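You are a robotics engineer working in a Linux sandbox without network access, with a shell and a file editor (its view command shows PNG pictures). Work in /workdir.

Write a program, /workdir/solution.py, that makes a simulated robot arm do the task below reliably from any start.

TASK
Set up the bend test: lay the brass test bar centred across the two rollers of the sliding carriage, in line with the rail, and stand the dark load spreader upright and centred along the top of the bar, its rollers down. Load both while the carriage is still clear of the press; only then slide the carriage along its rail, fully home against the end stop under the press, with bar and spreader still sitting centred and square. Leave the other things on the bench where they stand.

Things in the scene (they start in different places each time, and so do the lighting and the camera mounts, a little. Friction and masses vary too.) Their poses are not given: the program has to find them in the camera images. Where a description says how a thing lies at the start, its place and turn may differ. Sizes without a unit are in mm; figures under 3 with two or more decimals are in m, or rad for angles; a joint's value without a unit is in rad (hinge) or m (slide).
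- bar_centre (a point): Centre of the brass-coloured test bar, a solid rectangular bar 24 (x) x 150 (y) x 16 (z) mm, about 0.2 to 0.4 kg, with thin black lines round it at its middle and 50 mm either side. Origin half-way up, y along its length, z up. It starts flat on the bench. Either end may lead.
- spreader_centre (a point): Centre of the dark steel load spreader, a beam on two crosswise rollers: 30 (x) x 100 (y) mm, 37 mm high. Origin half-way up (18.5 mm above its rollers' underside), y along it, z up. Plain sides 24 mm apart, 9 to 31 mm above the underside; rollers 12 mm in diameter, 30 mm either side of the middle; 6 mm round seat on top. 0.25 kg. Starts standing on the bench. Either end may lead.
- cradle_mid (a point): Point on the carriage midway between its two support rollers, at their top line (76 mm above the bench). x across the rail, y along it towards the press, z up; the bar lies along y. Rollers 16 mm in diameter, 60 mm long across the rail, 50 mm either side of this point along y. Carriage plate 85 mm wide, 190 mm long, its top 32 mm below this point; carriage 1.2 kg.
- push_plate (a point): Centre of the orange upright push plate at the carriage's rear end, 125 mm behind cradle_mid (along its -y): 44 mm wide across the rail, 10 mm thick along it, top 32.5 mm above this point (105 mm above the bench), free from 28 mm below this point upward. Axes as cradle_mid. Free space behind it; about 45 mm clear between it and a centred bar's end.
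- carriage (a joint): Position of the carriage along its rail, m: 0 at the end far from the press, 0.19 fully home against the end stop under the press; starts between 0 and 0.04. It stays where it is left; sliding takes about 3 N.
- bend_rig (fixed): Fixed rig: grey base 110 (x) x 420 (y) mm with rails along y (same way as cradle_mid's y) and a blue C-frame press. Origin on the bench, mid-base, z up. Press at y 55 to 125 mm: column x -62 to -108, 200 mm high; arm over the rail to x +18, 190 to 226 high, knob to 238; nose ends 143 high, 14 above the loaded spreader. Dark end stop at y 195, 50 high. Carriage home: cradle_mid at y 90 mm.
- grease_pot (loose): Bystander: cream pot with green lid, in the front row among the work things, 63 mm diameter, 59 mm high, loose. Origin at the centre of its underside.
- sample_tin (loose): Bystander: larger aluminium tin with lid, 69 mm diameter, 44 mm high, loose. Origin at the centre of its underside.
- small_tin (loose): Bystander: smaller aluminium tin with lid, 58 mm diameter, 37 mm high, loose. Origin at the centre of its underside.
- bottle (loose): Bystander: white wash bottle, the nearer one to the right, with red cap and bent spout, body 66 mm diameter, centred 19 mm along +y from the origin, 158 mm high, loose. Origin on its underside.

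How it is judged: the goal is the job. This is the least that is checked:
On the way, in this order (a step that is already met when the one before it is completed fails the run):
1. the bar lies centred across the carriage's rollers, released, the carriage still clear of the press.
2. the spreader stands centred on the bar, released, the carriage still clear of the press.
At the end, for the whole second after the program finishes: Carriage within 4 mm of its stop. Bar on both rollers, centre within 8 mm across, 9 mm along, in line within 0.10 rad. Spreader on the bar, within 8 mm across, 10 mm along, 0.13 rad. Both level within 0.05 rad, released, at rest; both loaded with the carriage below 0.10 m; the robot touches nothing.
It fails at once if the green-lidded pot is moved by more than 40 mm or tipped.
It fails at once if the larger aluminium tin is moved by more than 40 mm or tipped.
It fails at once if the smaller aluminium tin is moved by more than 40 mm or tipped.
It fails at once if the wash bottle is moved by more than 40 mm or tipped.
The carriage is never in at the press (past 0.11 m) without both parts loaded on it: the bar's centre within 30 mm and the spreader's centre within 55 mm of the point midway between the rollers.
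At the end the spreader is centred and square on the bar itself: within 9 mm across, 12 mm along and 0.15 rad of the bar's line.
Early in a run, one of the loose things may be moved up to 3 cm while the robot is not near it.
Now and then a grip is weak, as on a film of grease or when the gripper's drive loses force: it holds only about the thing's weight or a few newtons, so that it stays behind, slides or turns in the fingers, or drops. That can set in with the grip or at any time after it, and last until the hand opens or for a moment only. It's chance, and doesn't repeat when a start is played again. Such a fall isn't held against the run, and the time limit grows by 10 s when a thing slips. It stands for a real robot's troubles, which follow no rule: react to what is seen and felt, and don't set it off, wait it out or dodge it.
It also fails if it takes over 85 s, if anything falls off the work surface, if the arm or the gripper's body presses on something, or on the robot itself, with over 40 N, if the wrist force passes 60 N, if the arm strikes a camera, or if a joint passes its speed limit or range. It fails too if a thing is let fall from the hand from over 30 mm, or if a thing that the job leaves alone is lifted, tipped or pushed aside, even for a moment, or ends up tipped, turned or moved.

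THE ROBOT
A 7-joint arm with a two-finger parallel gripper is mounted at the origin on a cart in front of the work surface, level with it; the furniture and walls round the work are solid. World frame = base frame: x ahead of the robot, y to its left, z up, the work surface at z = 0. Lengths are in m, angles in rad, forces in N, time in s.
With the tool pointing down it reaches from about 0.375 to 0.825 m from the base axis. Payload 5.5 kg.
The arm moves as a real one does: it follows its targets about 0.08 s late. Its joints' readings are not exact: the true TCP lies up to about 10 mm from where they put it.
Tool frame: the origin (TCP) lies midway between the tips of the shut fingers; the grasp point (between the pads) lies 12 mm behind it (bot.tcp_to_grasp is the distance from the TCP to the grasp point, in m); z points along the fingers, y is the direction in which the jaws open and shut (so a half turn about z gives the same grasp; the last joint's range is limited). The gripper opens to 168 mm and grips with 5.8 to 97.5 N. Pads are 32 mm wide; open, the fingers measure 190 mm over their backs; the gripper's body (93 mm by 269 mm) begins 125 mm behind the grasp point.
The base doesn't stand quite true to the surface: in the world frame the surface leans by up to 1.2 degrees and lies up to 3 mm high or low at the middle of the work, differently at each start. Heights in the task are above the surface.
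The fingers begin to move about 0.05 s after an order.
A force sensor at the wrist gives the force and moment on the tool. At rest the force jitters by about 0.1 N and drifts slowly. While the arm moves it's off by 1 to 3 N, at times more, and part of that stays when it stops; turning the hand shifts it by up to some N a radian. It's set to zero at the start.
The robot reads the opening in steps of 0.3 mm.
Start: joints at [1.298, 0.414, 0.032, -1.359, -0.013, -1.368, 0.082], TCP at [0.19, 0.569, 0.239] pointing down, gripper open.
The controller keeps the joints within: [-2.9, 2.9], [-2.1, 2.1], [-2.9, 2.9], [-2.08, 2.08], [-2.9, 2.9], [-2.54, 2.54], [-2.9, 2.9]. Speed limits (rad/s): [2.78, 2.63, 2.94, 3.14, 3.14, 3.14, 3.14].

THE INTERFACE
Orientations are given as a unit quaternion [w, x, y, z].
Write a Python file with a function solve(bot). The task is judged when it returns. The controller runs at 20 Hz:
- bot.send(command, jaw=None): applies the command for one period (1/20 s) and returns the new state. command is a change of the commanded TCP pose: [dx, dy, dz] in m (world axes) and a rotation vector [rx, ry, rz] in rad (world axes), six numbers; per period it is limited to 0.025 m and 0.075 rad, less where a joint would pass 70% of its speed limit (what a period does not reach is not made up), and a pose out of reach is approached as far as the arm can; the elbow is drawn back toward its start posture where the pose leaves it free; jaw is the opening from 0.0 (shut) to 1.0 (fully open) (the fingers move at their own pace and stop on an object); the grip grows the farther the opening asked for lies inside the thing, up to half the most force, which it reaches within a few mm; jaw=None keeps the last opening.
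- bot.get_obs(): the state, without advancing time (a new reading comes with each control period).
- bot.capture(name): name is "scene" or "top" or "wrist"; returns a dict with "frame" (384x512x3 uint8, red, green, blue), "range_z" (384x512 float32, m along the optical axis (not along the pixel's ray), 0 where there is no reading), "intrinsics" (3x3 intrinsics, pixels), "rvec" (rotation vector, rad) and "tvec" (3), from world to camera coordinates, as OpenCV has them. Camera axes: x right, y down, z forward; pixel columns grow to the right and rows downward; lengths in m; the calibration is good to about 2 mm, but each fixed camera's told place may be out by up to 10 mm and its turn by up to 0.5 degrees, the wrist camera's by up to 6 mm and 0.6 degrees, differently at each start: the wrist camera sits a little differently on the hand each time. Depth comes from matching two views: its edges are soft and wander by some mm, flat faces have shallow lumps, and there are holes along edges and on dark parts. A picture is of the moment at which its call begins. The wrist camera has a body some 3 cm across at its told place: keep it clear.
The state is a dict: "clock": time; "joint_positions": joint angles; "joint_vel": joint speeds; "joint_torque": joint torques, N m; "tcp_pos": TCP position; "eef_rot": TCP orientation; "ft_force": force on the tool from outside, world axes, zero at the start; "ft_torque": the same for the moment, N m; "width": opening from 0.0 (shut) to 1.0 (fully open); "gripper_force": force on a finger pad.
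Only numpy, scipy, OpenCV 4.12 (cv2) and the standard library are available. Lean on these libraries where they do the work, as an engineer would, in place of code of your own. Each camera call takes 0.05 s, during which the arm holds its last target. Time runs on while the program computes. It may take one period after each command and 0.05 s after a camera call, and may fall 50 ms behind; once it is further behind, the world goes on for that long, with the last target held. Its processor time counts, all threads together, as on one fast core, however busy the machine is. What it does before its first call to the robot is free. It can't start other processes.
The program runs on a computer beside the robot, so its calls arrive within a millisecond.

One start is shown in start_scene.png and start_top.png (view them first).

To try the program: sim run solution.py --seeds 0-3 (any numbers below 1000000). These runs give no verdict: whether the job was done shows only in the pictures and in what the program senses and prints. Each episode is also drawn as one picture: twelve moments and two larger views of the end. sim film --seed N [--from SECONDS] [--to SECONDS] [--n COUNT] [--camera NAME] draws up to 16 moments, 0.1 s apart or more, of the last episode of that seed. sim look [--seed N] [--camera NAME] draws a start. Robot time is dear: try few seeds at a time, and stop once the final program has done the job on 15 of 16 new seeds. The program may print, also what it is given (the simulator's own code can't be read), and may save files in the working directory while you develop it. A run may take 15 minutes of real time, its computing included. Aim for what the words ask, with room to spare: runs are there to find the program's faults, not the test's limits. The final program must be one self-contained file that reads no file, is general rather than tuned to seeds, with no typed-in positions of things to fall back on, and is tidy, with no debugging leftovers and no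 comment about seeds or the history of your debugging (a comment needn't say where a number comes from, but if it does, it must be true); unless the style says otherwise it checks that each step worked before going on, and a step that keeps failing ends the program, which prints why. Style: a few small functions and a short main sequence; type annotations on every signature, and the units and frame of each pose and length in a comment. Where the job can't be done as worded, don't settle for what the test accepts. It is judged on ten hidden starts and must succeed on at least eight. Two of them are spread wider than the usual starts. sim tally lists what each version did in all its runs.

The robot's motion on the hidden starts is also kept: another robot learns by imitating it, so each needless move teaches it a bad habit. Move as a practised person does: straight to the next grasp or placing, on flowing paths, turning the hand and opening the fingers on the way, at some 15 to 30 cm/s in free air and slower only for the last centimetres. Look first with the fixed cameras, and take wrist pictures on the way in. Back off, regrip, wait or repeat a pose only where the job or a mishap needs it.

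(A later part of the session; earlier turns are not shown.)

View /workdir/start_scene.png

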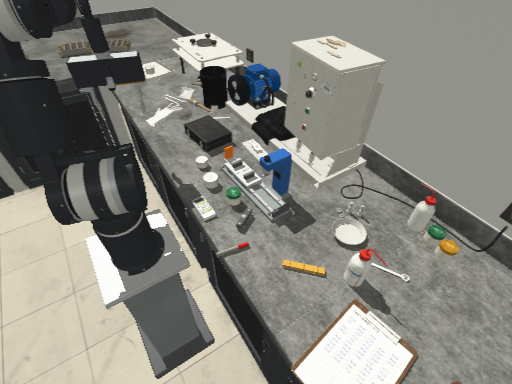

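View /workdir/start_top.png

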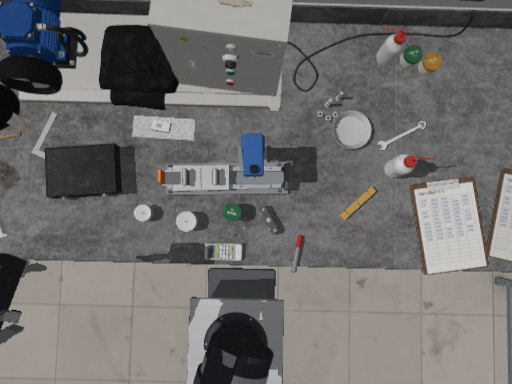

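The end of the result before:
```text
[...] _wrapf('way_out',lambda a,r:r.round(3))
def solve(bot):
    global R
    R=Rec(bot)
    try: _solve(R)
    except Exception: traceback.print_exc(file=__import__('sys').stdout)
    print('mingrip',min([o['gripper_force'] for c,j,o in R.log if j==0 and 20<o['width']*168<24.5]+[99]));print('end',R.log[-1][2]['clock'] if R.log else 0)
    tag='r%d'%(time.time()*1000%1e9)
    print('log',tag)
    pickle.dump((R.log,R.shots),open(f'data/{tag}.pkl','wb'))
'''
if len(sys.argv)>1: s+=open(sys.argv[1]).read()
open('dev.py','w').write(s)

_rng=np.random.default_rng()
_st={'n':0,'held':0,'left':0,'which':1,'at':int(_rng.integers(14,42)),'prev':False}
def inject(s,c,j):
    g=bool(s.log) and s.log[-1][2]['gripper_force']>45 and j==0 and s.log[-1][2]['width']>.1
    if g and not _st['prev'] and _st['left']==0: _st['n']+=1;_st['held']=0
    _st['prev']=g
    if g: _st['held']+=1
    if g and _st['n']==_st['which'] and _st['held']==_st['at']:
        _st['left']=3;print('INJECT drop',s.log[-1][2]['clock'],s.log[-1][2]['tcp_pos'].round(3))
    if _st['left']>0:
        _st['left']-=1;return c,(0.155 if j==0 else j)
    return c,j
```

```bash
cd /workdir && sed -n 998,1030p solution.py; python3 mkdev.py; sim run dev.py --seeds 26-28 | grep -v "printed\|route\|way_out"
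```

```text


def solve(bot: Any) -> None:
    """Load the bar, load the spreader, slide the carriage home."""
    try:
        scene = Scene(Arm(bot))
        load(scene, BAR)
        load(scene, SPREADER)
        push_home(scene)
    except (Failure, Mishap) as why:
        print(f"stopped: {why}")
seed 26: ran (25.45 s)
  peaks (forces smoothed over 0.04 s; joint_speed as a share of its limit): {'wrist_N': 8.94, 'joint_speed': 0.62}
      [0.00] plan_grasp ('bar', '0.0 0.0 10.5 | 3.142 -0.450 0.000', 0.05, 3.6, 'shift', [0.0, 0.0])
      [3.15] plan_grasp ('bar', '0.0 0.0 10.5 | 3.142 -0.450 0.000', 0.05, 3.3, 'shift', [0.0, 0.0])
      [4.55] plan_grasp ('bar', '0.0 0.0 10.5 | 3.142 -0.450 0.000', 0.05, 3.4, 'shift', [9.0, 0.0])
      [6.30] held_frame -3.7 0.0 -9.1 | 0.000 0.453 0.000
      [9.40] held_frame -3.6 0.0 -9.2 | 0.000 0.453 0.000
    bar: -2.0 mm along, 1.0 mm across, 0.001 rad off
      [11.65] plan_grasp ('spreader', '0.0 0.0 13.0 | 3.142 0.000 0.000', 0.05, 0.7, 'shift', [7.2, -7.3])
      [13.60] plan_grasp ('spreader', '0.0 0.0 13.0 | 3.142 0.000 0.000', 0.05, 0.6, 'shift', [7.2, -7.3])
      [15.35] held_frame 0.5 0.0 -11.1 | 0.000 0.003 0.000
      [17.10] held_frame -0.0 0.0 -11.1 | 0.000 0.004 0.000
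    spreader: -1.0 mm along, -0.0 mm across, 0.005 rad off
    carriage: home, +0.9 mm from where the stop was expected
    mingrip 15.886939465999603
    end 24.15
    log r217524332
seed 27: ran (21.7 s)
  peaks (forces smoothed over 0.04 s; joint_speed as a share of its limit): {'wrist_N': 13.76, 'joint_speed': 0.29}
      [0.00] plan_grasp ('bar', '0.0 0.0 3.5 | 0.000 0.000 0.000', 0.05, 0.3, 'shift', [0.0, 0.0])
      [2.35] plan_grasp ('bar', '0.0 0.0 3.5 | 0.000 0.000 0.000', 0.05, 0.5, 'shift', [0.0, 0.0])
      [3.75] plan_grasp ('bar', '0.0 0.0 3.5 | 0.000 0.000 0.000', 0.05, 0.6, 'shift', [-9.0, 6.0])
      [5.55] held_frame -1.6 0.0 -2.3 | 0.000 0.002 0.000
      [7.60] held_frame -1.6 0.0 -2.4 | 0.000 0.002 0.000
    bar: -2.0 mm along, 0.3 mm across, 0.015 rad off
      [9.85] plan_grasp ('spreader', '0.0 0.0 13.0 | 0.000 0.000 0.000', 0.05, 0.6, 'shift', [-9.0, 4.7])
      [10.65] plan_grasp ('spreader', '0.0 0.0 13.0 | 0.000 0.000 0.000', 0.05, 0.7, 'shift', [-9.0, 4.7])
      [12.40] held_frame -2.3 0.0 -13.0 | 0.000 0.002 0.000
      [13.25] held_frame -2.7 0.0 -13.0 | 0.000 0.003 0.000
    spreader: -1.0 mm along, -0.8 mm across, -0.004 rad off
    carriage: home, +2.3 mm from where the stop was expected
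    mingrip 18.805212378501892
    end 20.4
    log r217508896
seed 28: ran (27.75 s)
  peaks (forces smoothed over 0.04 s; joint_speed as a share of its limit): {'wrist_N': 20.3, 'joint_speed': 0.28}
      [0.00] plan_grasp ('bar', '0.0 0.0 3.5 | 0.000 0.000 0.000', 0.05, 0.4, 'shift', [0.0, 0.0])
      [1.20] plan_grasp ('bar', '0.0 0.0 3.5 | 0.000 0.000 0.000', 0.05, 0.5, 'shift', [3.0, -18.0])
    the grip on the bar is weak
      [3.85] plan_grasp ('bar', '0.0 0.0 3.5 | 0.000 0.000 0.000', 0.05, 0.3, 'shift', [3.0, -18.0])
      [3.85] plan_grasp ('bar', '0.0 0.0 3.5 | 0.000 0.000 0.000', 0.05, 0.3, 'shift', [3.0, -18.0])
      [5.60] held_frame -1.2 0.0 -3.6 | 0.000 0.002 0.000
      [7.25] held_frame -1.2 0.0 -3.7 | 0.000 0.001 0.000
    bar: -0.3 mm along, -0.4 mm across, 0.001 rad off
      [9.55] plan_grasp ('spreader', '0.0 0.0 20.0 | 3.142 -0.450 0.000', 0.05, 3.6, 'shift', [-1.1, -10.5])
      [10.70] plan_grasp ('spreader', '0.0 0.0 20.0 | 3.142 -0.450 0.000', 0.05, 3.0, 'shift', [-1.1, -10.5])
      [12.05] plan_grasp ('spreader', '0.0 0.0 20.0 | 3.142 -0.450 0.000', 0.05, 3.1, 'shift', [-1.1, -10.5])
    the grip on the spreader is weak
      [14.40] plan_grasp ('spreader', '0.0 0.0 20.0 | 0.000 -0.450 0.000', 0.05, 2.9, 'shift', [-1.1, -10.5])
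      [14.40] plan_grasp ('spreader', '0.0 0.0 20.0 | 0.000 -0.450 0.000', 0.05, 3.0, 'shift', [-1.1, -10.5])
      [16.10] held_frame -10.1 0.0 -17.6 | 0.000 0.452 0.000
      [18.55] held_frame -10.2 0.0 -17.5 | 0.000 0.450 0.000
    spreader: -1.1 mm along, 0.9 mm across, 0.003 rad off
    carriage: home, +1.5 mm from where the stop was expected
    mingrip 13.380737900733948
    end 26.45
    log r217558329
seed 26 drawn, picture: /workdir/pics/film_46_26.png
seed 27 drawn, picture: /workdir/pics/film_46_27.png
seed 28 drawn, picture: /workdir/pics/film_46_28.png
3 run
```

View /workdir/pics/film_46_28.png

```bash
cd /workdir && cat tr.py; python3 tr.py r217558329 2.0-5.8 12.8-16.3
```

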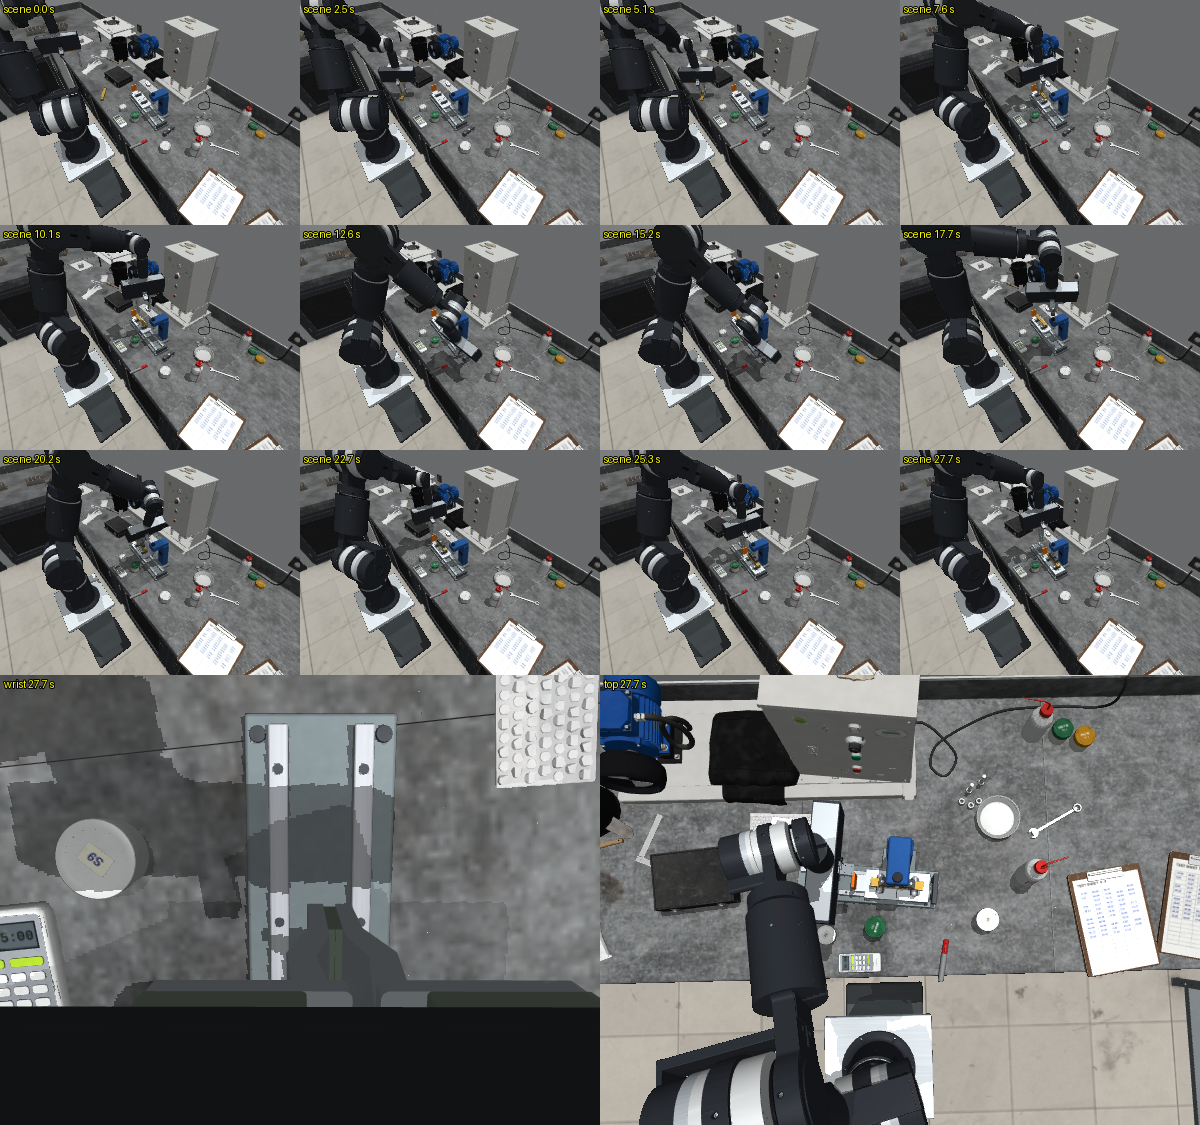

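```text
import pickle,sys,numpy as np,cv2
np.set_printoptions(precision=1,suppress=True,linewidth=170)
log,shots=pickle.load(open(f'data/{sys.argv[1]}.pkl','rb'))
rng=[tuple(map(float,a.split('-'))) for a in sys.argv[2:]]
for c,j,o in log:
    if any(a<=o['clock']<=b for a,b in rng): print('%.2f'%o['clock'],c[:3]*1e3,o['tcp_pos']*1e3,'F',o['ft_force'],'T',o['ft_torque']*100,'w %.1f g %.1f j %.2f'%(o['width']*168,o['gripper_force'],j))
ims=[cv2.putText(c['frame'][...,::-1].copy(),'%.2f'%o['clock'],(5,20),0,.6,(0,255,255),2) for n,o,c in shots[2:] if n=='wrist']
while len(ims)%3: ims.append(ims[0]*0)
cv2.imwrite('a.png',np.vstack([np.hstack(ims[i:i+3]) for i in range(0,len(ims),3)]))
2.00 [ 0.  -0.  -2.2] [347.9 408.4   8.5] F [ 0.1 -0.4 -0.3] T [1.4 2.5 0.2] w 50.2 g 0.0 j 0.30
2.05 [ 0.   0.  -1.9] [347.8 408.5   5.9] F [ 0.1 -0.1 -0.2] T [ 0.4  2.  -0.9] w 50.2 g 0.0 j 0.30
2.10 [ 0.   0.  -1.6] [347.6 408.6   3.8] F [0.2 0.3 0.1] T [ 0.1  1.4 -0.3] w 50.2 g 0.0 j 0.30
2.15 [ 0.   0.  -1.2] [347.6 408.6   2. ] F [0.1 0.1 0. ] T [ 0.3  2.  -0.5] w 50.2 g 0.0 j 0.30
2.20 [0. 0. 0.] [347.4 408.6   0.5] F [-0.1 -0.4 -0.3] T [1.3 0.5 0.1] w 50.2 g 0.0 j 0.14
2.25 [0. 0. 0.] [347.1 408.5  -0.4] F [ 0.  -0.3  0. ] T [-2.2  0.5 -0.2] w 45.2 g 0.0 j 0.14
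2.30 [0. 0. 0.] [346.9 408.5  -0.7] F [ 0.1 -0.2 -0.2] T [-2.9  1.3  0.4] w 36.5 g 0.0 j 0.14
2.35 [0. 0. 0.] [346.8 408.6  -0.8] F [0.1 0.  0.2] T [ 1.2  1.4 -0.4] w 28.2 g 0.0 j 0.14
2.40 [0. 0. 0.] [346.7 408.8  -0.8] F [ 0.7 -0.1  0.2] T [-3.1 -6.2 -0.2] w 25.1 g 0.1 j 0.14
2.45 [0. 0. 0.] [346.6 408.8  -0.9] F [ 0.6 -0.4  0.6] T [ -8.7 -15.5   0.2] w 24.1 g 0.3 j 0.14
2.50 [0. 0. 1.] [346.6 408.8  -0.9] F [-2.2 -1.1 11.3] T [-22.9  56.2   4.1] w 23.8 g 18.6 j 0.00
2.55 [0. 0. 0.] [346.7 408.8  -1. ] F [-3.2 -1.9 16.1] T [-43.1  76.8   0.9] w 23.8 g 48.8 j 0.00
2.60 [0. 0. 0.] [346.7 408.9  -1. ] F [-3.6 -2.2 20.1] T [-50.3  92.4  -0.1] w 23.8 g 48.8 j 0.00
2.65 [ 0.  -0.   1.5] [346.8 408.9  -1. ] F [-3.  -2.2 17.6] T [-50.6  83.3   0.4] w 23.8 g 48.8 j 0.00
2.70 [ 0.1 -0.1  3. ] [346.9 409.1  -0.7] F [-0.4 -0.4 -3.9] T [-8.7  8.7 -0.7] w 23.8 g 48.7 j 0.00
2.75 [ 0.1 -0.1  4.5] [346.6 408.7   0.4] F [ 1.3  1.6 -4.6] T [ 20.8 -12.6   0.4] w 23.8 g 45.2 j 0.00
2.80 [ 0.2 -0.2  6. ] [345.3 406.5   3.1] F [ 1.2 -0.6 -4.8] T [-4.6  1.8  0.2] w 23.8 g 42.4 j 0.00
2.85 [ 0.3 -0.4  7.5] [344.2 404.9   7.9] F [-0.5 -0.6 -6.1] T [-13.2  10.8  -0.3] w 23.8 g 42.1 j 0.00
2.90 [ 0.7 -0.8  8.9] [344.1 404.7  15.2] F [-1.  -0.6 -5.2] T [-7.  16.   1.8] w 21.7 g 37.6 j 0.00
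2.95 [ 1.5 -1.8 10.1] [345.  405.4  24.4] F [-1.1  2.1 -2.1] T [8.7 5.1 0.2] w 7.4 g 0.0 j 0.00
3.00 [ -4.8   0.6 -16.9] [346.9 406.4  34.2] F [-0.9 -2.6  7.7] T [-33.6  13.    0.7] w 2.8 g 0.0 j 0.00
3.05 [0. 0. 0.] [349.2 409.2  36.9] F [0.6 2.4 4.4] T [ 25.7 -12.6   1. ] w 0.9 g 0.0 j 0.21
3.10 [0. 0. 0.] [349.3 409.1  34. ] F [ 0.   1.1 -0.6] T [ 9.3 -1.8  0.1] w 5.6 g 0.0 j 0.21
3.15 [0. 0. 0.] [347.7 407.   30.1] F [ 0.6  0.1 -1.5] T [-2.8  4.6  0.3] w 14.6 g 0.0 j 0.21
3.20 [0. 0. 0.] [346.2 405.5  27.2] F [ 0.2  0.2 -1.1] T [-4.4  6.3 -0.1] w 24.8 g 0.0 j 0.21
3.25 [0. 0. 0.] [345.3 405.   25.5] F [ 0.2 -0.4 -0.7] T [-2.6  2.8  0.6] w 31.3 g 0.0 j 0.21
3.30 [0. 0. 0.] [345.  405.2  24.9] F [ 0.2 -0.  -0.3] T [-0.4  2.1  0.2] w 33.7 g 0.0 j 0.21
3.35 [0. 0. 0.] [344.9 405.6  24.8] F [0.3 0.3 0.4] T [2.4 0.  0.6] w 34.7 g 0.0 j 0.21
3.40 [0.  0.  1.5] [344.7 405.8  24.7] F [ 0.2 -0.3 -0.1] T [-1.1  2.4  0.1] w 35.0 g 0.0 j 0.21
3.45 [0. 0. 3.] [344.5 406.   24.7] F [-0.1  0.1 -0.8] T [ 0.8  4.6 -0.1] w 35.0 g 0.0 j 0.21
3.50 [0.  0.  4.5] [344.5 405.9  25.4] F [ 1.6  1.8 -1.3] T [ 16.7 -10.2   0.4] w 35.0 g 0.0 j 0.21
3.55 [0. 0. 6.] [343.3 403.9  27.7] F [-0.  -0.1 -2.8] T [-2.3  1.8  0.3] w 35.0 g 0.0 j 0.21
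3.60 [0.  0.  7.5] [342.3 402.5  32.5] F [-0.8 -0.2 -2.2] T [-7.3  6.6  0.4] w 35.0 g 0.0 j 0.21
3.65 [0. 0. 9.] [342.3 402.6  39.8] F [-0.9  0.8 -0.9] T [-2.6  3.2  0.2] w 35.0 g 0.0 j 0.21
3.70 [ 0.   0.  10.5] [342.9 403.5  49. ] F [-0.7  0.5 -1.2] T [ 5.1 -1.5 -0.5] w 35.0 g 0.0 j 0.21
3.75 [ 0.   0.  11.3] [343.4 404.2  59.5] F [ 0.5 -0.4 -1.8] T [ 3.6 -1.2  0.1] w 35.0 g 0.0 j 0.21
3.80 [0.  0.  9.6] [343.7 404.7  70.9] F [0.8 0.4 0.5] T [-0.   2.  -0.3] w 35.0 g 0.0 j 0.21
3.85 [0.  0.  8.1] [344.4 405.5  82.1] F [-0.9 -0.1 -0.5] T [ 1.2  1.  -0.3] w 35.0 g 0.0 j 0.21
4.00 [-1.2 -1.1 -2.5] [346.7 408.7  99.2] F [-0.5 -0.2  1.8] T [-2.5  6.1  0.7] w 35.0 g 0.0 j 0.30
4.05 [ -0.4  -0.2 -11.1] [346.  407.8  97.8] F [-0.7 -0.8  3.9] T [-10.8   8.5   0.2] w 39.6 g 0.0 j 0.30
4.10 [ -0.2   0.1 -12.6] [346.4 408.   92.1] F [ 0.  -0.6  4.3] T [5.9 2.  0.1] w 46.1 g 0.0 j 0.30
4.15 [ -0.1   0.1 -11.8] [346.8 407.3  81.8] F [0.6 0.4 2.2] T [ 1.6 -1.9  0.2] w 48.6 g 0.0 j 0.30
4.20 [ -0.    0.1 -10.3] [346.2 405.5  69. ] F [-0.6  0.3 -0.9] T [-2.7  1.  -0.4] w 49.5 g 0.0 j 0.30
4.25 [-0.   0.  -8.8] [345.2 403.7  56.2] F [-2.6 -0.3 -2.1] T [-3.3  5.6  0.3] w 49.8 g 0.0 j 0.30
4.30 [-0.  -0.  -7.4] [344.4 402.5  44.9] F [-0.6 -1.9 -1.5] T [-4.4  2.4 -0.4] w 49.8 g 0.0 j 0.30
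4.35 [-0.  -0.  -6.2] [343.8 402.   35.7] F [ 0.  -1.7 -2.5] T [-0.8  3.  -0.1] w 49.8 g 0.0 j 0.30
4.40 [-0.  -0.  -5.2] [343.4 402.2  28.4] F [-0.2 -1.  -1.7] T [-2.5  2.4 -0.1] w 49.8 g 0.0 j 0.30
4.45 [-0.  -0.  -4.4] [343.4 402.9  22.6] F [-0.6 -0.7 -1.1] T [1.6 2.5 0.8] w 49.8 g 0.0 j 0.30
4.50 [-0.  -0.  -3.7] [343.4 403.7  18. ] F [-0.7  0.2 -0.4] T [ 2.3  1.1 -0.2] w 50.2 g 0.0 j 0.30
4.55 [-0.  -0.  -3.1] [343.5 404.2  14.3] F [-0.6 -0.3 -0.6] T [1.4 1.2 0.2] w 50.2 g 0.0 j 0.30
4.60 [-0.  -0.  -2.6] [343.6 404.6  11.1] F [-0.5  0.2 -0.5] T [ 0.4  0.8 -0.1] w 50.2 g 0.0 j 0.30
4.65 [-0.  -0.  -2.2] [343.6 404.7   8.3] F [-0.4  0.1 -0.1] T [1.  1.6 0.4] w 50.2 g 0.0 j 0.30
4.70 [-0.  -0.  -1.9] [343.6 404.8   5.9] F [-0.4  0.5 -0.1] T [0.2 1.2 0.3] w 50.2 g 0.0 j 0.30
4.75 [-0.  -0.  -1.6] [343.6 404.8   3.9] F [-0.1 -0.1  0.3] T [0.4 1.7 0.1] w 50.2 g 0.0 j 0.30
4.80 [-0.  -0.  -1.1] [343.6 404.8   2.1] F [ 0.4  0.1 -0.3] T [-0.5  1.7 -0.1] w 50.2 g 0.0 j 0.30
4.85 [0. 0. 0.] [343.5 404.7   0.6] F [ 0.5  0.  -0.2] T [ 1.4  0.7 -0. ] w 50.2 g 0.0 j 0.14
4.90 [0. 0. 0.] [343.2 404.5  -0.3] F [-0.   0.1 -0.6] T [-2.4  1.5  0.4] w 45.2 g 0.0 j 0.14
4.95 [0. 0. 0.] [343.2 404.5  -0.5] F [-0.2 -0.1 -0.3] T [-2.7  1.4 -0.5] w 36.5 g 0.0 j 0.14
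5.00 [0. 0. 0.] [343.2 404.6  -0.5] F [-0.1  0.   0. ] T [-0.9  1.3 -0.2] w 28.2 g 0.0 j 0.14
5.05 [0. 0. 0.] [343.2 404.6  -0.5] F [ 0.4 -0.6  0.3] T [-17.3 -16.2   0.1] w 25.1 g 0.5 j 0.14
5.10 [0. 0. 0.] [343.2 404.6  -0.5] F [ 0.4 -0.5  0.7] T [-12.5 -13.9  -0.1] w 24.1 g 0.3 j 0.14
5.15 [0. 0. 1.] [343.2 404.6  -0.5] F [ 0.2 -0.9  2.6] T [-26.5  -8.6  -0.4] w 23.8 g 18.7 j 0.00
5.20 [0. 0. 0.] [343.2 404.6  -0.5] F [ 0.2 -1.1  3.9] T [-28.9  -8.    0.2] w 23.8 g 48.8 j 0.00
5.25 [0. 0. 0.] [343.2 404.6  -0.5] F [ 0.  -1.5  4.9] T [-40.5  -8.5   0.2] w 23.8 g 48.8 j 0.00
5.30 [ 0.  -0.   1.5] [343.2 404.7  -0.5] F [ 0.1 -1.7  6.3] T [-45.6  -6.2   0.8] w 23.8 g 48.8 j 0.00
5.35 [ 0.1 -0.1  3. ] [343.2 404.7  -0.3] F [ 0.2  0.4 -4.9] T [ 5.7 -3.7 -0. ] w 23.8 g 48.7 j 0.00
5.40 [ 0.1 -0.1  4.5] [342.4 404.    0.8] F [ 0.3  1.2 -4.7] T [ 14.8 -10.    0.3] w 23.8 g 48.7 j 0.00
5.45 [ 0.2 -0.2  6. ] [340.7 402.2   3.5] F [ 0.4 -0.3 -5.5] T [-9.1  6.3  0.1] w 23.8 g 48.8 j 0.00
5.50 [ 0.3 -0.4  7.5] [339.5 401.3   8.4] F [ 0.2 -1.8 -6.4] T [-10.1  16.3  -0.3] w 23.8 g 48.8 j 0.00
5.55 [ 0.7 -0.8  8.9] [339.7 401.6  15.8] F [ 1.2 -1.7 -6.1] T [-6.7  5.2  0.2] w 23.8 g 48.8 j 0.00
5.60 [ 1.5 -1.8 10.1] [340.5 402.5  24.9] F [-0.6  0.7 -5.1] T [11.6  4.1 -0.6] w 23.8 g 48.8 j 0.00
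5.70 [ 3.2 -3.7 10.3] [344.1 404.4  42.6] F [-0.5  3.6 -2.3] T [ 47.9 -11.1  -1.3] w 23.8 g 48.8 j 0.00
5.75 [ 5.4 -6.3  8.7] [345.5 402.3  49. ] F [-2.3  4.1 -5.7] T [39.  25.4 -0.2] w 23.8 g 48.8 j 0.00
5.80 [ 6.6 -7.9  5.9] [348.2 397.   56.2] F [-3.4  2.7 -5.5] T [18.4 44.5  0. ] w 23.8 g 48.7 j 0.00
12.80 [-0.  -0.  -2.5] [ 529.6 -241.    28.3] F [-0.4  0.3  0.1] T [-8.2 93.4 -0.6] w 50.2 g 0.0 j 0.30
12.85 [-0.  -0.  -2.1] [ 530.1 -240.2   25.4] F [-0.3  0.7 -0.7] T [-6.8 91.9  0.1] w 50.2 g 0.0 j 0.30
12.90 [ 0.   0.  -1.8] [ 530.4 -239.4   22.8] F [-0.8  0.9 -0.9] T [-7.2 92.3  0.6] w 50.2 g 0.0 j 0.30
12.95 [ 0.   0.  -1.5] [ 530.6 -238.8   20.5] F [-0.6 -0.  -0.1] T [-6.7 91.4  0.9] w 50.2 g 0.0 j 0.30
13.00 [ 0.   0.  -0.8] [ 530.7 -238.5   18.6] F [-0.3  0.1 -0.1] T [-7.9 92.7 -0.6] w 50.2 g 0.0 j 0.30
13.05 [0. 0. 0.] [ 530.6 -238.1   17.2] F [ 0.3 -0.1 -0.2] T [-7.9 94.  -0.2] w 50.2 g 0.0 j 0.14
13.10 [0. 0. 0.] [ 530.4 -237.9   16.5] F [ 0.1 -0.1 -0.7] T [-7.7 94.6  0.2] w 45.2 g 0.0 j 0.14
13.15 [0. 0. 0.] [ 530.4 -237.9   16.3] F [-0.1  0.2 -0.1] T [-8.3 92.8 -0.1] w 36.5 g 0.0 j 0.14
13.20 [0. 0. 0.] [ 530.4 -237.9   16.3] F [-0.2 -0.1  0.2] T [-8.8 90.2 -0.5] w 28.2 g 0.0 j 0.14
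13.25 [0. 0. 0.] [ 530.4 -237.9   16.3] F [-0.3 -0.3  0.4] T [-21.3  85.8  -8.5] w 25.1 g 0.4 j 0.14
13.30 [0. 0. 0.] [ 530.4 -237.9   16.3] F [-0.1  0.1  0.6] T [-3.1 84.3  0.1] w 24.1 g 5.1 j 0.14
13.35 [0. 0. 1.] [ 530.4 -237.9   16.3] F [-0.  -0.1  0.6] T [-5.2 79.9 -1.2] w 23.8 g 18.9 j 0.00
13.40 [0. 0. 0.] [ 530.4 -237.9   16.3] F [-0.3 -0.2  0.8] T [-6.4 83.5  1.3] w 23.8 g 48.6 j 0.00
13.45 [0. 0. 0.] [ 530.4 -237.9   16.3] F [-0.2  0.1  0.9] T [-7.6 84.5  1. ] w 23.8 g 48.6 j 0.00
13.50 [0.  0.  1.5] [ 530.4 -237.9   16.3] F [-0.1 -0.2  0.7] T [-8.1 84.8  1.3] w 23.8 g 48.6 j 0.00
13.55 [0. 0. 3.] [ 530.2 -237.9   16.4] F [ 0.6 -0.3 -1.6] T [-7.2 91.4  0.2] w 23.8 g 48.6 j 0.00
13.60 [0.  0.  4.5] [ 529.2 -237.2   17.1] F [ 0.7 -0.5 -2.6] T [-20.5 107.   -4.7] w 23.8 g 16.8 j 0.00
13.65 [-1.4  0.7 -8.7] [ 528.2 -236.3   19.5] F [-1.5  2.3  0.4] T [ 18.9 112.3  14.4] w 23.8 g 13.4 j 0.00
13.70 [0. 0. 0.] [ 528.7 -236.7   20.6] F [-2.2 -1.4  0.6] T [-31.9 110.  -10.3] w 23.8 g 13.0 j 0.21
13.75 [0. 0. 0.] [ 529.3 -236.5   20.3] F [-0.5  0.7 -0.1] T [-3.7 93.5  2.9] w 28.8 g 0.0 j 0.21
13.80 [0. 0. 0.] [ 529.4 -236.7   19.7] F [-0.1 -0.4  0.2] T [-10.   91.6  -0.4] w 32.8 g 0.0 j 0.21
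13.85 [0. 0. 0.] [ 529.5 -236.7   19.3] F [-0.4 -0.4  0.1] T [-9.6 92.1 -0.5] w 34.4 g 0.0 j 0.21
13.90 [0. 0. 0.] [ 529.6 -236.6   19.1] F [-0.2 -0.2  0.1] T [-8.2 91.4 -0.7] w 34.7 g 0.0 j 0.21
13.95 [-0.   0.   1.5] [ 529.7 -236.4   18.9] F [-0.2 -0.1 -0.2] T [-7.7 93.4  0.2] w 35.0 g 0.0 j 0.21
14.00 [0. 0. 3.] [ 529.7 -236.4   18.9] F [-0.2  0.3  0.2] T [-5.  90.7  2.6] w 35.0 g 0.0 j 0.21
14.05 [0.  0.  4.5] [ 529.2 -236.5   19. ] F [ 0.5 -1.2 -1.2] T [-18.2  89.9  -5.6] w 35.0 g 0.0 j 0.21
14.10 [0. 0. 6.] [ 527.8 -235.8   20.7] F [-1.1 -0.  -1.7] T [ -7.4 103.7   1.2] w 35.0 g 0.0 j 0.21
14.15 [0.  0.  7.5] [ 526.9 -235.6   25.1] F [-0.1  1.  -2.4] T [ -5.9 102.9   2.3] w 35.0 g 0.0 j 0.21
14.20 [0. 0. 9.] [ 526.6 -236.2   31.8] F [ 1.1  0.5 -2.6] T [-11.7  99.   -0.5] w 35.0 g 0.0 j 0.21
14.25 [ 0.   0.  10.5] [ 526.7 -236.8   40.5] F [ 0.4  1.5 -1.2] T [-12.   96.8  -1.1] w 35.0 g 0.0 j 0.21
14.30 [ 0.  0. 12.] [ 526.9 -237.    50.6] F [ 0.9  1.1 -0.5] T [-11.5  96.2  -1.3] w 35.0 g 0.0 j 0.21
14.35 [ 0.   0.  10.5] [ 527.2 -237.1   62.1] F [ 0.2  1.2 -1.4] T [-7.3 95.7  1. ] w 35.0 g 0.0 j 0.21
14.40 [0. 0. 9.] [ 527.9 -237.4   74.2] F [-0.2 -0.5  1.9] T [-8.3 88.8 -0.1] w 35.0 g 0.0 j 0.21
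14.55 [-0.1  0.4  1.5] [ 532.  -238.6   95.1] F [2.  0.7 1.6] T [ 1.5 59.6  2.9] w 35.0 g 0.0 j 0.30
14.60 [ -0.4   0.2 -12. ] [ 531.2 -238.    94.6] F [ 0.1 -1.2  2.9] T [-14.9  69.   -7.9] w 39.6 g 0.0 j 0.30
14.65 [ -0.4   0.2 -11. ] [ 531.9 -237.8   91. ] F [-0.9  0.4  4.9] T [-5.2 75.8  2.2] w 46.1 g 0.0 j 0.30
14.70 [-0.3  0.1 -9.5] [ 532.7 -237.8   82.3] F [ 0.3 -0.8  2.9] T [-15.2  67.3  -5. ] w 48.6 g 0.0 j 0.30
14.75 [-0.1  0.  -8. ] [ 531.4 -236.4   70.2] F [ 0.9 -1.2 -0.8] T [-8.6 90.9 -0.2] w 49.5 g 0.0 j 0.30
14.80 [-0.   0.  -6.8] [ 529.3 -234.8   58.3] F [-0.1  0.2 -2.8] T [ -3.7 103.    2.1] w 49.8 g 0.0 j 0.30
14.85 [-0.   0.  -5.7] [ 527.9 -234.1   48.7] F [-0.3  0.6 -3.3] T [ -5.2 104.7   2.7] w 49.8 g 0.0 j 0.30
14.90 [-0.   0.  -4.8] [ 527.3 -234.3   41.4] F [-0.4  0.3 -2. ] T [ -9.1 101.1   0.4] w 49.8 g 0.0 j 0.30
14.95 [-0.  0. -4.] [ 527.2 -234.8   36. ] F [-0.6 -0.9 -0.9] T [-11.2  96.5  -0.3] w 49.8 g 0.0 j 0.30
15.00 [-0.   0.  -3.4] [ 527.4 -235.4   31.9] F [-0.6 -0.2 -1.2] T [-11.3  93.8  -1.1] w 49.8 g 0.0 j 0.30
15.05 [-0.   0.  -2.9] [ 527.8 -235.8   28.7] F [-0.1 -0.8 -0.5] T [-11.2  92.7  -0.8] w 50.2 g 0.0 j 0.30
15.10 [-0.   0.  -2.4] [ 528.1 -236.    26. ] F [-0.1 -0.2  0.9] T [-10.   93.   -0.6] w 50.2 g 0.0 j 0.30
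15.15 [-0.  0. -2.] [ 528.3 -235.9   23.7] F [-0.5  0.  -0. ] T [-9.5 92.1 -0. ] w 50.2 g 0.0 j 0.30
15.20 [-0.   0.  -1.7] [ 528.4 -235.9   21.7] F [-0.5  0.3 -0.1] T [-9.1 92.7 -0.2] w 50.2 g 0.0 j 0.30
15.25 [-0.   0.  -1.4] [ 528.5 -235.9   19.9] F [-0.4  0.5 -0.3] T [-8.7 91.6 -0.5] w 50.2 g 0.0 j 0.30
15.30 [-0.   0.  -0.5] [ 528.4 -235.8   18.3] F [-0.3  0.3 -0.4] T [-10.1  92.4  -0.6] w 50.2 g 0.0 j 0.30
15.35 [0. 0. 0.] [ 528.2 -235.8   17.2] F [-0.5  0.4 -0.4] T [-9.1 93.8  0.5] w 50.2 g 0.0 j 0.14
15.40 [0. 0. 0.] [ 528.1 -235.7   16.6] F [-0.   0.2 -0.3] T [-7.8 93.9  0.8] w 45.2 g 0.0 j 0.14
15.45 [0. 0. 0.] [ 528.1 -235.8   16.6] F [0.3 0.  0.2] T [-8.8 88.4 -0.3] w 36.5 g 0.0 j 0.14
15.50 [0. 0. 0.] [ 528.1 -235.9   16.6] F [-0.  -0.   0.2] T [-9.1 91.5 -0.6] w 28.2 g 0.0 j 0.14
15.55 [0. 0. 0.] [ 528.1 -235.9   16.6] F [-0.2  0.1  0.8] T [-17.3  84.5  -4.6] w 25.1 g 0.3 j 0.14
15.60 [0. 0. 0.] [ 528.1 -236.    16.6] F [ 0.  -0.5  0.3] T [-18.8  90.9  -5.2] w 24.1 g 0.2 j 0.14
15.65 [0. 0. 1.] [ 528.1 -236.    16.6] F [-0.2 -0.3  0.2] T [-15.1  93.8  -3.2] w 23.8 g 18.5 j 0.00
15.70 [0. 0. 0.] [ 528.1 -236.    16.6] F [-0.2 -0.4  0.1] T [-17.1  91.8  -4.5] w 23.8 g 48.7 j 0.00
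15.75 [0. 0. 0.] [ 528.1 -236.    16.6] F [-0.2 -0.2  0.2] T [-14.4  93.   -2.6] w 23.8 g 48.7 j 0.00
15.80 [0.  0.  1.5] [ 528.1 -236.    16.6] F [-0.2  0.1  0. ] T [-9.8 93.6  0.8] w 23.8 g 48.7 j 0.00
15.85 [0. 0. 3.] [ 527.9 -236.1   16.7] F [ 1.   0.6 -2.8] T [ -5.6 110.7   2.8] w 23.8 g 48.7 j 0.00
15.90 [0.  0.  4.5] [ 526.6 -235.7   17.5] F [ 1.3 -0.5 -4.4] T [-22.8 121.8  -5.1] w 23.8 g 48.7 j 0.00
15.95 [0. 0. 6.] [ 524.8 -234.6   19.9] F [-0.7  0.2 -5.4] T [ -5.4 142.1   4.1] w 23.8 g 48.7 j 0.00
16.00 [0.  0.  7.5] [ 523.9 -234.4   24.9] F [-1.1  0.5 -6. ] T [ -8.2 138.8   3.3] w 23.8 g 48.7 j 0.00
16.05 [0. 0. 9.] [ 524.  -234.8   32. ] F [ 0.1 -0.9 -4.2] T [-15.3 131.1  -1.6] w 23.8 g 48.7 j 0.00
16.10 [ 0.   0.1 10.5] [ 524.3 -235.2   40.8] F [-0.2  0.  -3.6] T [-16.2 126.4  -2.5] w 23.8 g 48.7 j 0.00
16.20 [ 0.   0.2 12. ] [ 526.9 -236.6   59.1] F [ 0.5 -1.9 -1.9] T [-36.5  93.1 -12.2] w 23.8 g 48.7 j 0.00
16.25 [ 0.1  0.6 13.5] [ 526.6 -235.4   66. ] F [ 1.1  0.3 -4.5] T [-18.9 126.6  -4. ] w 23.8 g 48.7 j 0.00
16.30 [ 0.2  1.4 13.9] [ 525.2 -233.5   75.1] F [ 0.9  0.3 -5.6] T [ -6.8 144.8   3.6] w 23.8 g 48.7 j 0.00
```

```bash
cd /workdir && python3 mkdev.py i1.py; sim run dev.py --seeds 29-30 | grep -v "printed\|route\|way_out"; python3 mkdev.py i2.py; sim run dev.py --seeds 31-32 | grep -v "printed\|route\|way_out"
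```

```text
seed 29: stopped at 7.75 s: the force at the wrist passed 60 N (7.75 s)
  peaks (forces smoothed over 0.04 s; joint_speed as a share of its limit): {'wrist_N': 70.0, 'joint_speed': 0.32}
      [0.00] plan_grasp ('bar', '0.0 0.0 3.5 | 3.142 0.000 0.000', 0.05, 1.4, 'shift', [0.0, 0.0])
      [2.50] plan_grasp ('bar', '0.0 0.0 3.5 | 3.142 0.000 0.000', 0.05, 0.7, 'shift', [0.0, 0.0])
      [3.90] plan_grasp ('bar', '0.0 0.0 3.5 | 3.142 0.000 0.000', 0.05, 1.0, 'shift', [0.0, 3.0])
      [5.65] held_frame -0.5 0.0 -2.4 | 0.000 -0.001 0.000
    INJECT drop 5.95 [ 0.422 -0.257  0.086]
    the bar has dropped
      [6.55] plan_grasp ('bar', '0.0 0.0 3.5 | 0.000 0.000 0.000', 0.05, 0.5, 'shift', [0.0, 3.0])
      [6.75] plan_grasp ('bar', '0.0 0.0 3.5 | 0.000 0.000 0.000', 0.05, 0.7, 'shift', [0.0, 3.0])
seed 30: ran (8.55 s)
  peaks (forces smoothed over 0.04 s; joint_speed as a share of its limit): {'wrist_N': 12.96, 'joint_speed': 0.24}
      [0.00] plan_grasp ('bar', '0.0 0.0 3.5 | 3.142 0.000 0.000', 0.05, 0.9, 'shift', [0.0, 0.0])
      [2.20] plan_grasp ('bar', '0.0 0.0 3.5 | 3.142 0.000 0.000', 0.05, 0.6, 'shift', [0.0, 0.0])
      [3.60] plan_grasp ('bar', '0.0 0.0 3.5 | 3.142 0.000 0.000', 0.05, 0.7, 'shift', [3.0, 9.0])
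      [5.35] held_frame -2.0 0.0 -3.1 | 0.000 0.001 0.000
    INJECT drop 6.6 [ 0.466 -0.047  0.197]
    the bar has dropped
    stopped: the bar has toppled over
    mingrip 18.588535487651825
    end 7.2
    log r217628037
seed 29 drawn, picture: /workdir/pics/film_48_29.png
seed 30 drawn, picture: /workdir/pics/film_48_30.png
2 run
seed 31: ran (27.2 s)
  peaks (forces smoothed over 0.04 s; joint_speed as a share of its limit): {'wrist_N': 16.05, 'joint_speed': 0.35}
      [0.00] plan_grasp ('bar', '0.0 0.0 3.5 | 0.000 0.000 0.000', 0.05, 0.2, 'shift', [0.0, 0.0])
      [3.10] plan_grasp ('bar', '0.0 0.0 3.5 | 0.000 0.000 0.000', 0.05, 0.3, 'shift', [0.0, 0.0])
      [4.45] plan_grasp ('bar', '0.0 0.0 3.5 | 0.000 0.000 0.000', 0.05, 1.2, 'shift', [-18.0, 3.0])
      [6.25] held_frame -0.9 0.0 -2.6 | 0.000 0.001 0.000
      [8.70] held_frame -0.9 0.0 -2.6 | 0.000 0.001 0.000
    bar: 0.1 mm along, -0.8 mm across, 0.005 rad off
      [10.95] plan_grasp ('spreader', '0.0 0.0 13.0 | 0.000 0.000 0.000', 0.05, 0.3, 'shift', [-15.8, -3.7])
      [11.65] plan_grasp ('spreader', '-14.3 -0.0 13.0 | 0.000 0.000 0.000', 0.05, 1.1, 'shift', [-15.8, -3.7])
      [13.40] held_frame 13.0 0.0 -13.8 | 0.000 0.004 0.000
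    INJECT drop 13.7 [0.412 0.173 0.09 ]
    the spreader has dropped
      [14.30] plan_grasp ('spreader', '0.0 0.0 13.0 | 0.000 0.000 0.000', 0.05, 1.2, 'shift', [-15.8, -3.7])
      [15.35] plan_grasp ('spreader', '0.0 0.0 13.0 | 0.000 0.000 0.000', 0.05, 0.7, 'shift', [-15.8, -3.7])
      [17.10] held_frame 3.1 0.0 -10.0 | 0.000 -0.007 0.000
      [18.50] held_frame 2.7 0.0 -10.0 | 0.000 -0.010 0.000
    spreader: -0.7 mm along, -0.6 mm across, 0.003 rad off
    carriage: home, +1.5 mm from where the stop was expected
    mingrip 18.558019995689392
    end 25.9
    log r217721527
seed 32: ran (12.95 s)
  peaks (forces smoothed over 0.04 s; joint_speed as a share of its limit): {'wrist_N': 19.28, 'joint_speed': 0.34}
      [0.00] plan_grasp ('bar', '0.0 0.0 3.5 | 3.142 0.000 0.000', 0.05, 1.1, 'shift', [0.0, 0.0])
      [1.90] plan_grasp ('bar', '0.0 0.0 3.5 | 3.142 0.000 0.000', 0.05, 1.2, 'shift', [-6.0, -18.0])
    the grip on the bar is weak
      [4.45] plan_grasp ('bar', '0.0 0.0 3.5 | 0.000 0.000 0.000', 0.05, 0.7, 'shift', [-6.0, -18.0])
      [4.45] plan_grasp ('bar', '0.0 0.0 3.5 | 0.000 0.000 0.000', 0.05, 0.8, 'shift', [-6.0, -18.0])
      [6.20] held_frame -1.1 0.0 -3.7 | 0.000 0.000 0.000
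    INJECT drop 7.5 [0.541 0.182 0.148]
    the bar has dropped
      [8.10] plan_grasp ('bar', '32.1 0.0 10.5 | 0.000 0.450 0.000', 0.05, 18.3, 'shift', [-6.0, -18.0])
      [9.35] plan_grasp ('bar', '0.0 0.0 10.5 | 0.000 0.450 0.000', 0.05, 1016.1, 'shift', [-6.0, -18.0])
    the bar cannot be grasped as it lies
      [9.70] plan_grasp ('bar', '0.0 0.0 3.5 | 0.000 0.000 0.000', 0.05, 1013.9, 'shift', [-6.0, -18.0])
      [10.65] plan_grasp ('bar', '0.0 0.0 3.5 | 0.000 0.000 0.000', 0.05, 1013.9, 'shift', [-6.0, -18.0])
    the bar cannot be grasped as it lies
      [11.00] plan_grasp ('bar', '0.0 0.0 3.5 | 0.000 0.000 0.000', 0.05, 1013.9, 'shift', [-6.0, -18.0])
      [11.25] plan_grasp ('bar', '0.0 0.0 3.5 | 0.000 0.000 0.000', 0.05, 1013.9, 'shift', [-6.0, -18.0])
    the bar cannot be grasped as it lies
    stopped: the bar could not be loaded in 5 tries
    mingrip 6.219318509101868
    end 11.6
    log r217705343
seed 31 drawn, picture: /workdir/pics/film_50_31.png
seed 32 drawn, picture: /workdir/pics/film_50_32.png
2 run
```

```bash
cd /workdir && sim film --seed 29 --from 5.8 --to 7.75 --n 12 --camera wrist; sim film --seed 30 --from 6.4 --to 8.5 --n 8 --camera wrist; sim film --seed 32 --from 7.3 --to 12 --n 12 --camera wrist
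```

```text
picture: /workdir/pics/part_4_29.png
picture: /workdir/pics/part_5_30.png
picture: /workdir/pics/part_6_32.png
```

View /workdir/pics/part_4_29.png

View /workdir/pics/part_5_30.png

View /workdir/pics/part_6_32.png

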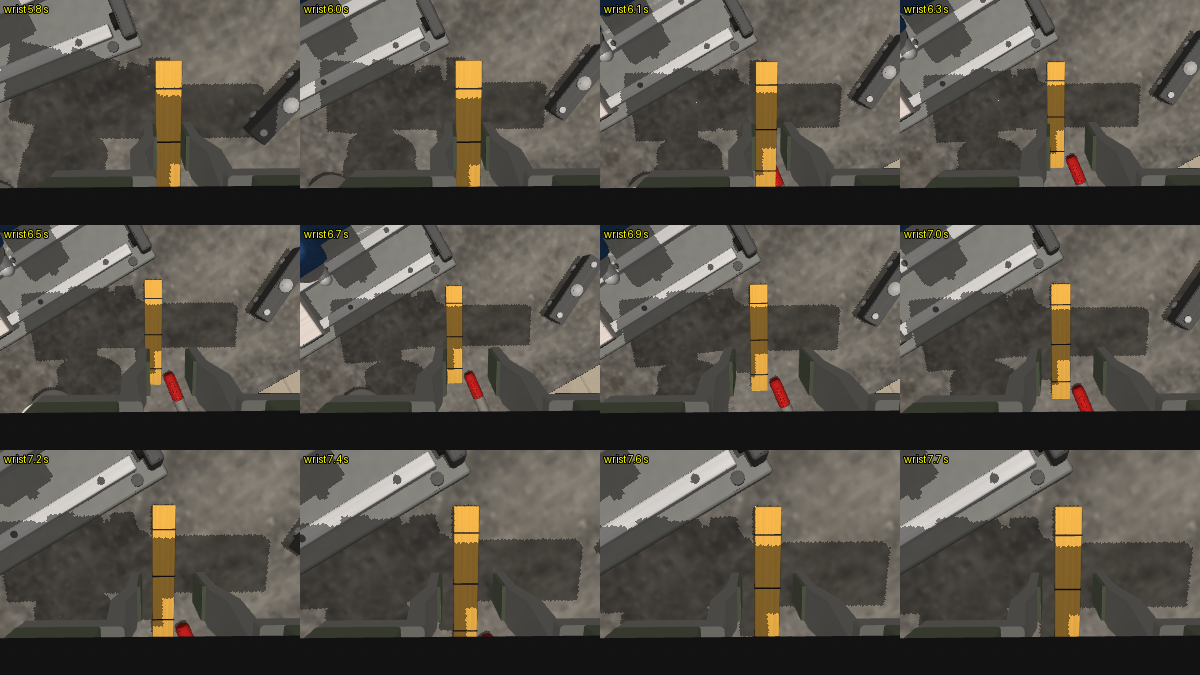

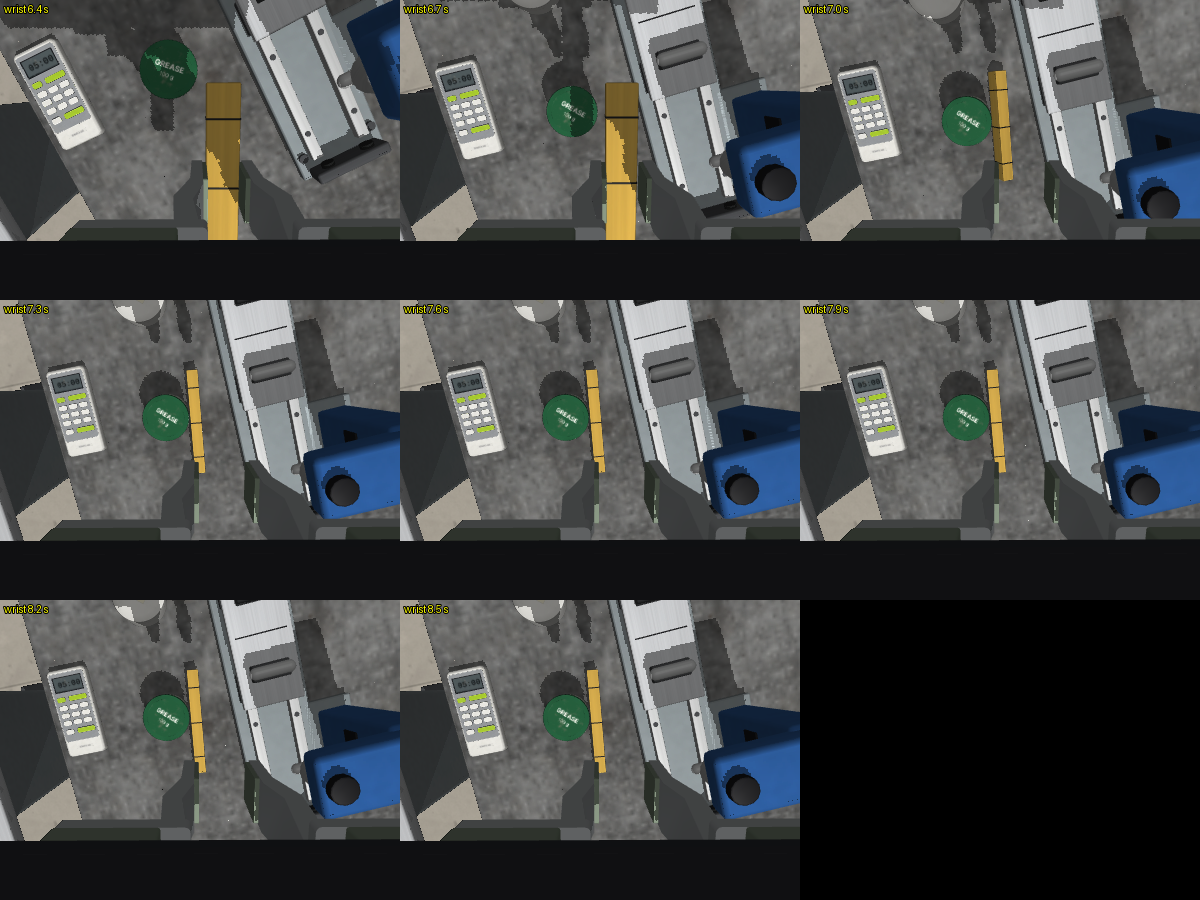

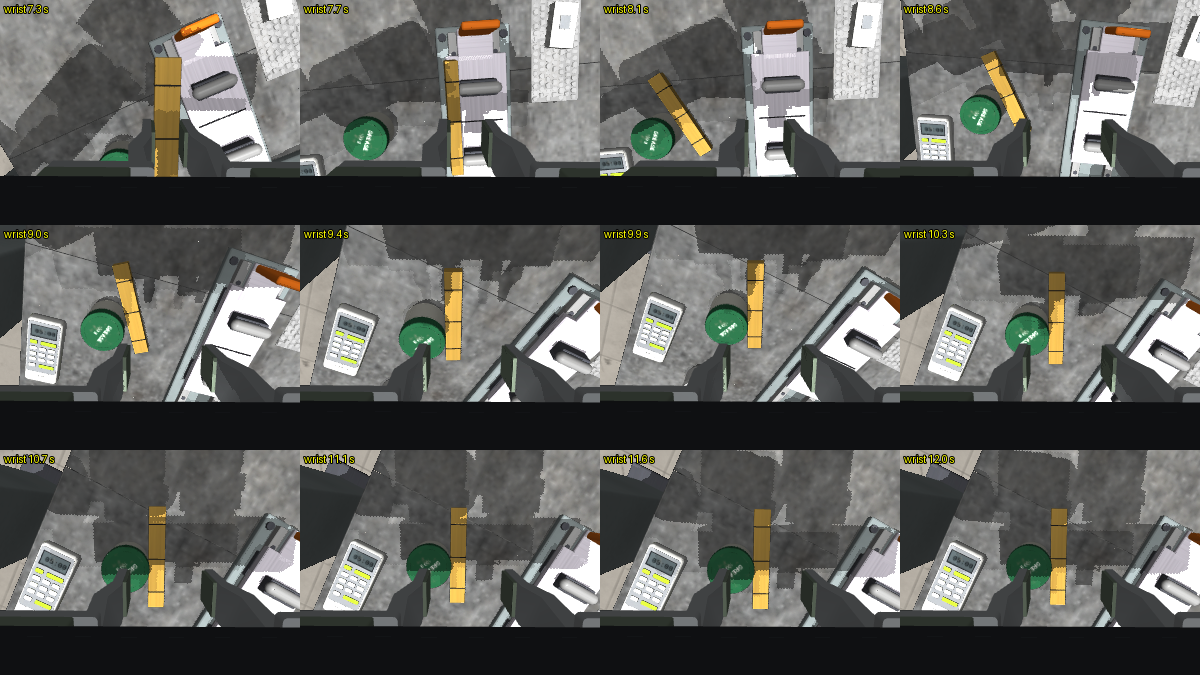

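```bash
cd /workdir && cat > sag.py <<'E'
import pickle,glob,os,numpy as np
n=0
for f in sorted(glob.glob('data/r*.pkl'),key=os.path.getmtime):
    log,_=pickle.load(open(f,'rb'))
    t=np.array([o['clock'] for c,j,o in log]);g=np.array([o['gripper_force'] for c,j,o in log]);w=np.array([o['width']*168 for c,j,o in log]);J=np.array([j for c,j,o in log]);z=np.array([o['tcp_pos'][2] for c,j,o in log])
    i=0
    while i<len(t):
        if J[i]==0 and g[i]>46 and 20<w[i]<26:
            k=i
            while k<len(t) and J[k]==0: k+=1
            n+=1
            bad=[m for m in range(i,k) if g[m]<46]
            if bad: print(f,'grip %.2f-%.2f'%(t[i],t[k-1]),'sag at +%.2f'%(t[bad[0]]-t[i]),'dz %.0f'%((z[bad[0]]-z[i])*1e3),'n',len(bad),g[bad][:8].round(0),w[bad][:8].round(0))
            i=k
        i+=1
print(n)
E
python3 sag.py; sim tally | tail -30
```

```text
data/r216556343.pkl grip 3.45-3.75 sag at +0.05 dz 0 n 6 [28. 17. 16. 16. 16.  0.] [24. 24. 24. 24. 24. 13.]
data/r216556343.pkl grip 6.35-6.65 sag at +0.10 dz 0 n 5 [21. 18. 18. 18.  0.] [24. 24. 24. 24. 12.]
data/r216871614.pkl grip 3.20-4.85 sag at +0.15 dz 1 n 31 [27.  8.  7.  7.  7.  7.  7.  7.] [24. 24. 24. 24. 24. 24. 24. 24.]
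data/r216954793.pkl grip 12.60-14.95 sag at +2.05 dz 108 n 3 [0. 0. 0.] [25. 26. 26.]
data/r216975324.pkl grip 14.10-15.40 sag at +1.10 dz 122 n 5 [0. 0. 0. 0. 0.] [25. 26. 26. 21. 12.]
data/r216977328.pkl grip 10.20-11.30 sag at +0.90 dz 96 n 5 [0. 0. 0. 0. 0.] [25. 26. 26. 21. 12.]
data/r217029032.pkl grip 3.55-4.65 sag at +0.90 dz 92 n 5 [0. 0. 0. 0. 0.] [25. 26. 26. 21. 12.]
data/r217047581.pkl grip 3.40-4.85 sag at +1.20 dz 151 n 5 [0. 0. 0. 0. 0.] [25. 26. 26. 21. 12.]
data/r217558329.pkl grip 2.55-3.00 sag at +0.20 dz 1 n 6 [45. 42. 42. 38.  0.  0.] [24. 24. 24. 22.  7.  3.]
data/r217558329.pkl grip 13.40-13.65 sag at +0.20 dz 1 n 2 [17. 13.] [24. 24.]
data/r217628037.pkl grip 4.95-6.70 sag at +1.75 dz 213 n 1 [0.] [25.]
data/r217705343.pkl grip 3.40-3.60 sag at +0.15 dz 0 n 2 [28.  6.] [24. 24.]
data/r217705343.pkl grip 5.80-7.60 sag at +1.80 dz 153 n 1 [0.] [25.]
data/r217721527.pkl grip 13.00-13.80 sag at +0.80 dz 101 n 1 [0.] [25.]
82
versions 1-1: 7 runs
version 2, explore.py: 2 runs, on seeds 2-3; peak wrist force 7 N, highest fall 0 mm, largest shift of a thing to be left alone 0 mm
version 3, dev.py: 1 runs, on seeds 2; peak wrist force 35 N, highest fall 0 mm, largest shift of a thing to be left alone 0 mm
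version 4, dev.py: 6 runs, on seeds 3-8; peak wrist force 29 N, highest fall 60 mm, largest shift of a thing to be left alone 6 mm
version 5, dev.py: 4 runs, on seeds 5-6,9-10; peak wrist force 26 N, highest fall 0 mm, largest shift of a thing to be left alone 0 mm
version 6, dev.py: 8 runs, on seeds 9,11-17; peak wrist force 41 N, highest fall 0 mm, largest shift of a thing to be left alone 0 mm
version 7, dev.py: 4 runs, on seeds 12,15-17; peak wrist force 22 N, highest fall 0 mm, largest shift of a thing to be left alone 0 mm
version 8, dev.py: 4 runs, on seeds 18-21; peak wrist force 83 N, highest fall 101 mm, largest shift of a thing to be left alone 0 mm
version 9, dev.py: 3 runs, on seeds 22-24; peak wrist force 32 N, highest fall 68 mm, largest shift of a thing to be left alone 0 mm
version 10, dev.py: 4 runs, on seeds 18,22,24-25; peak wrist force 22 N, highest fall 0 mm, largest shift of a thing to be left alone 0 mm
version 11, dev.py: 3 runs, on seeds 26-28; peak wrist force 20 N, highest fall 0 mm, largest shift of a thing to be left alone 0 mm
version 12, dev.py: 2 runs, on seeds 29-30; peak wrist force 70 N, highest fall 180 mm, largest shift of a thing to be left alone 7 mm
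version 13, dev.py: 2 runs, on seeds 31-32; peak wrist force 19 N, highest fall 62 mm, largest shift of a thing to be left alone 34 mm
The program as it stands hasn't run.
```

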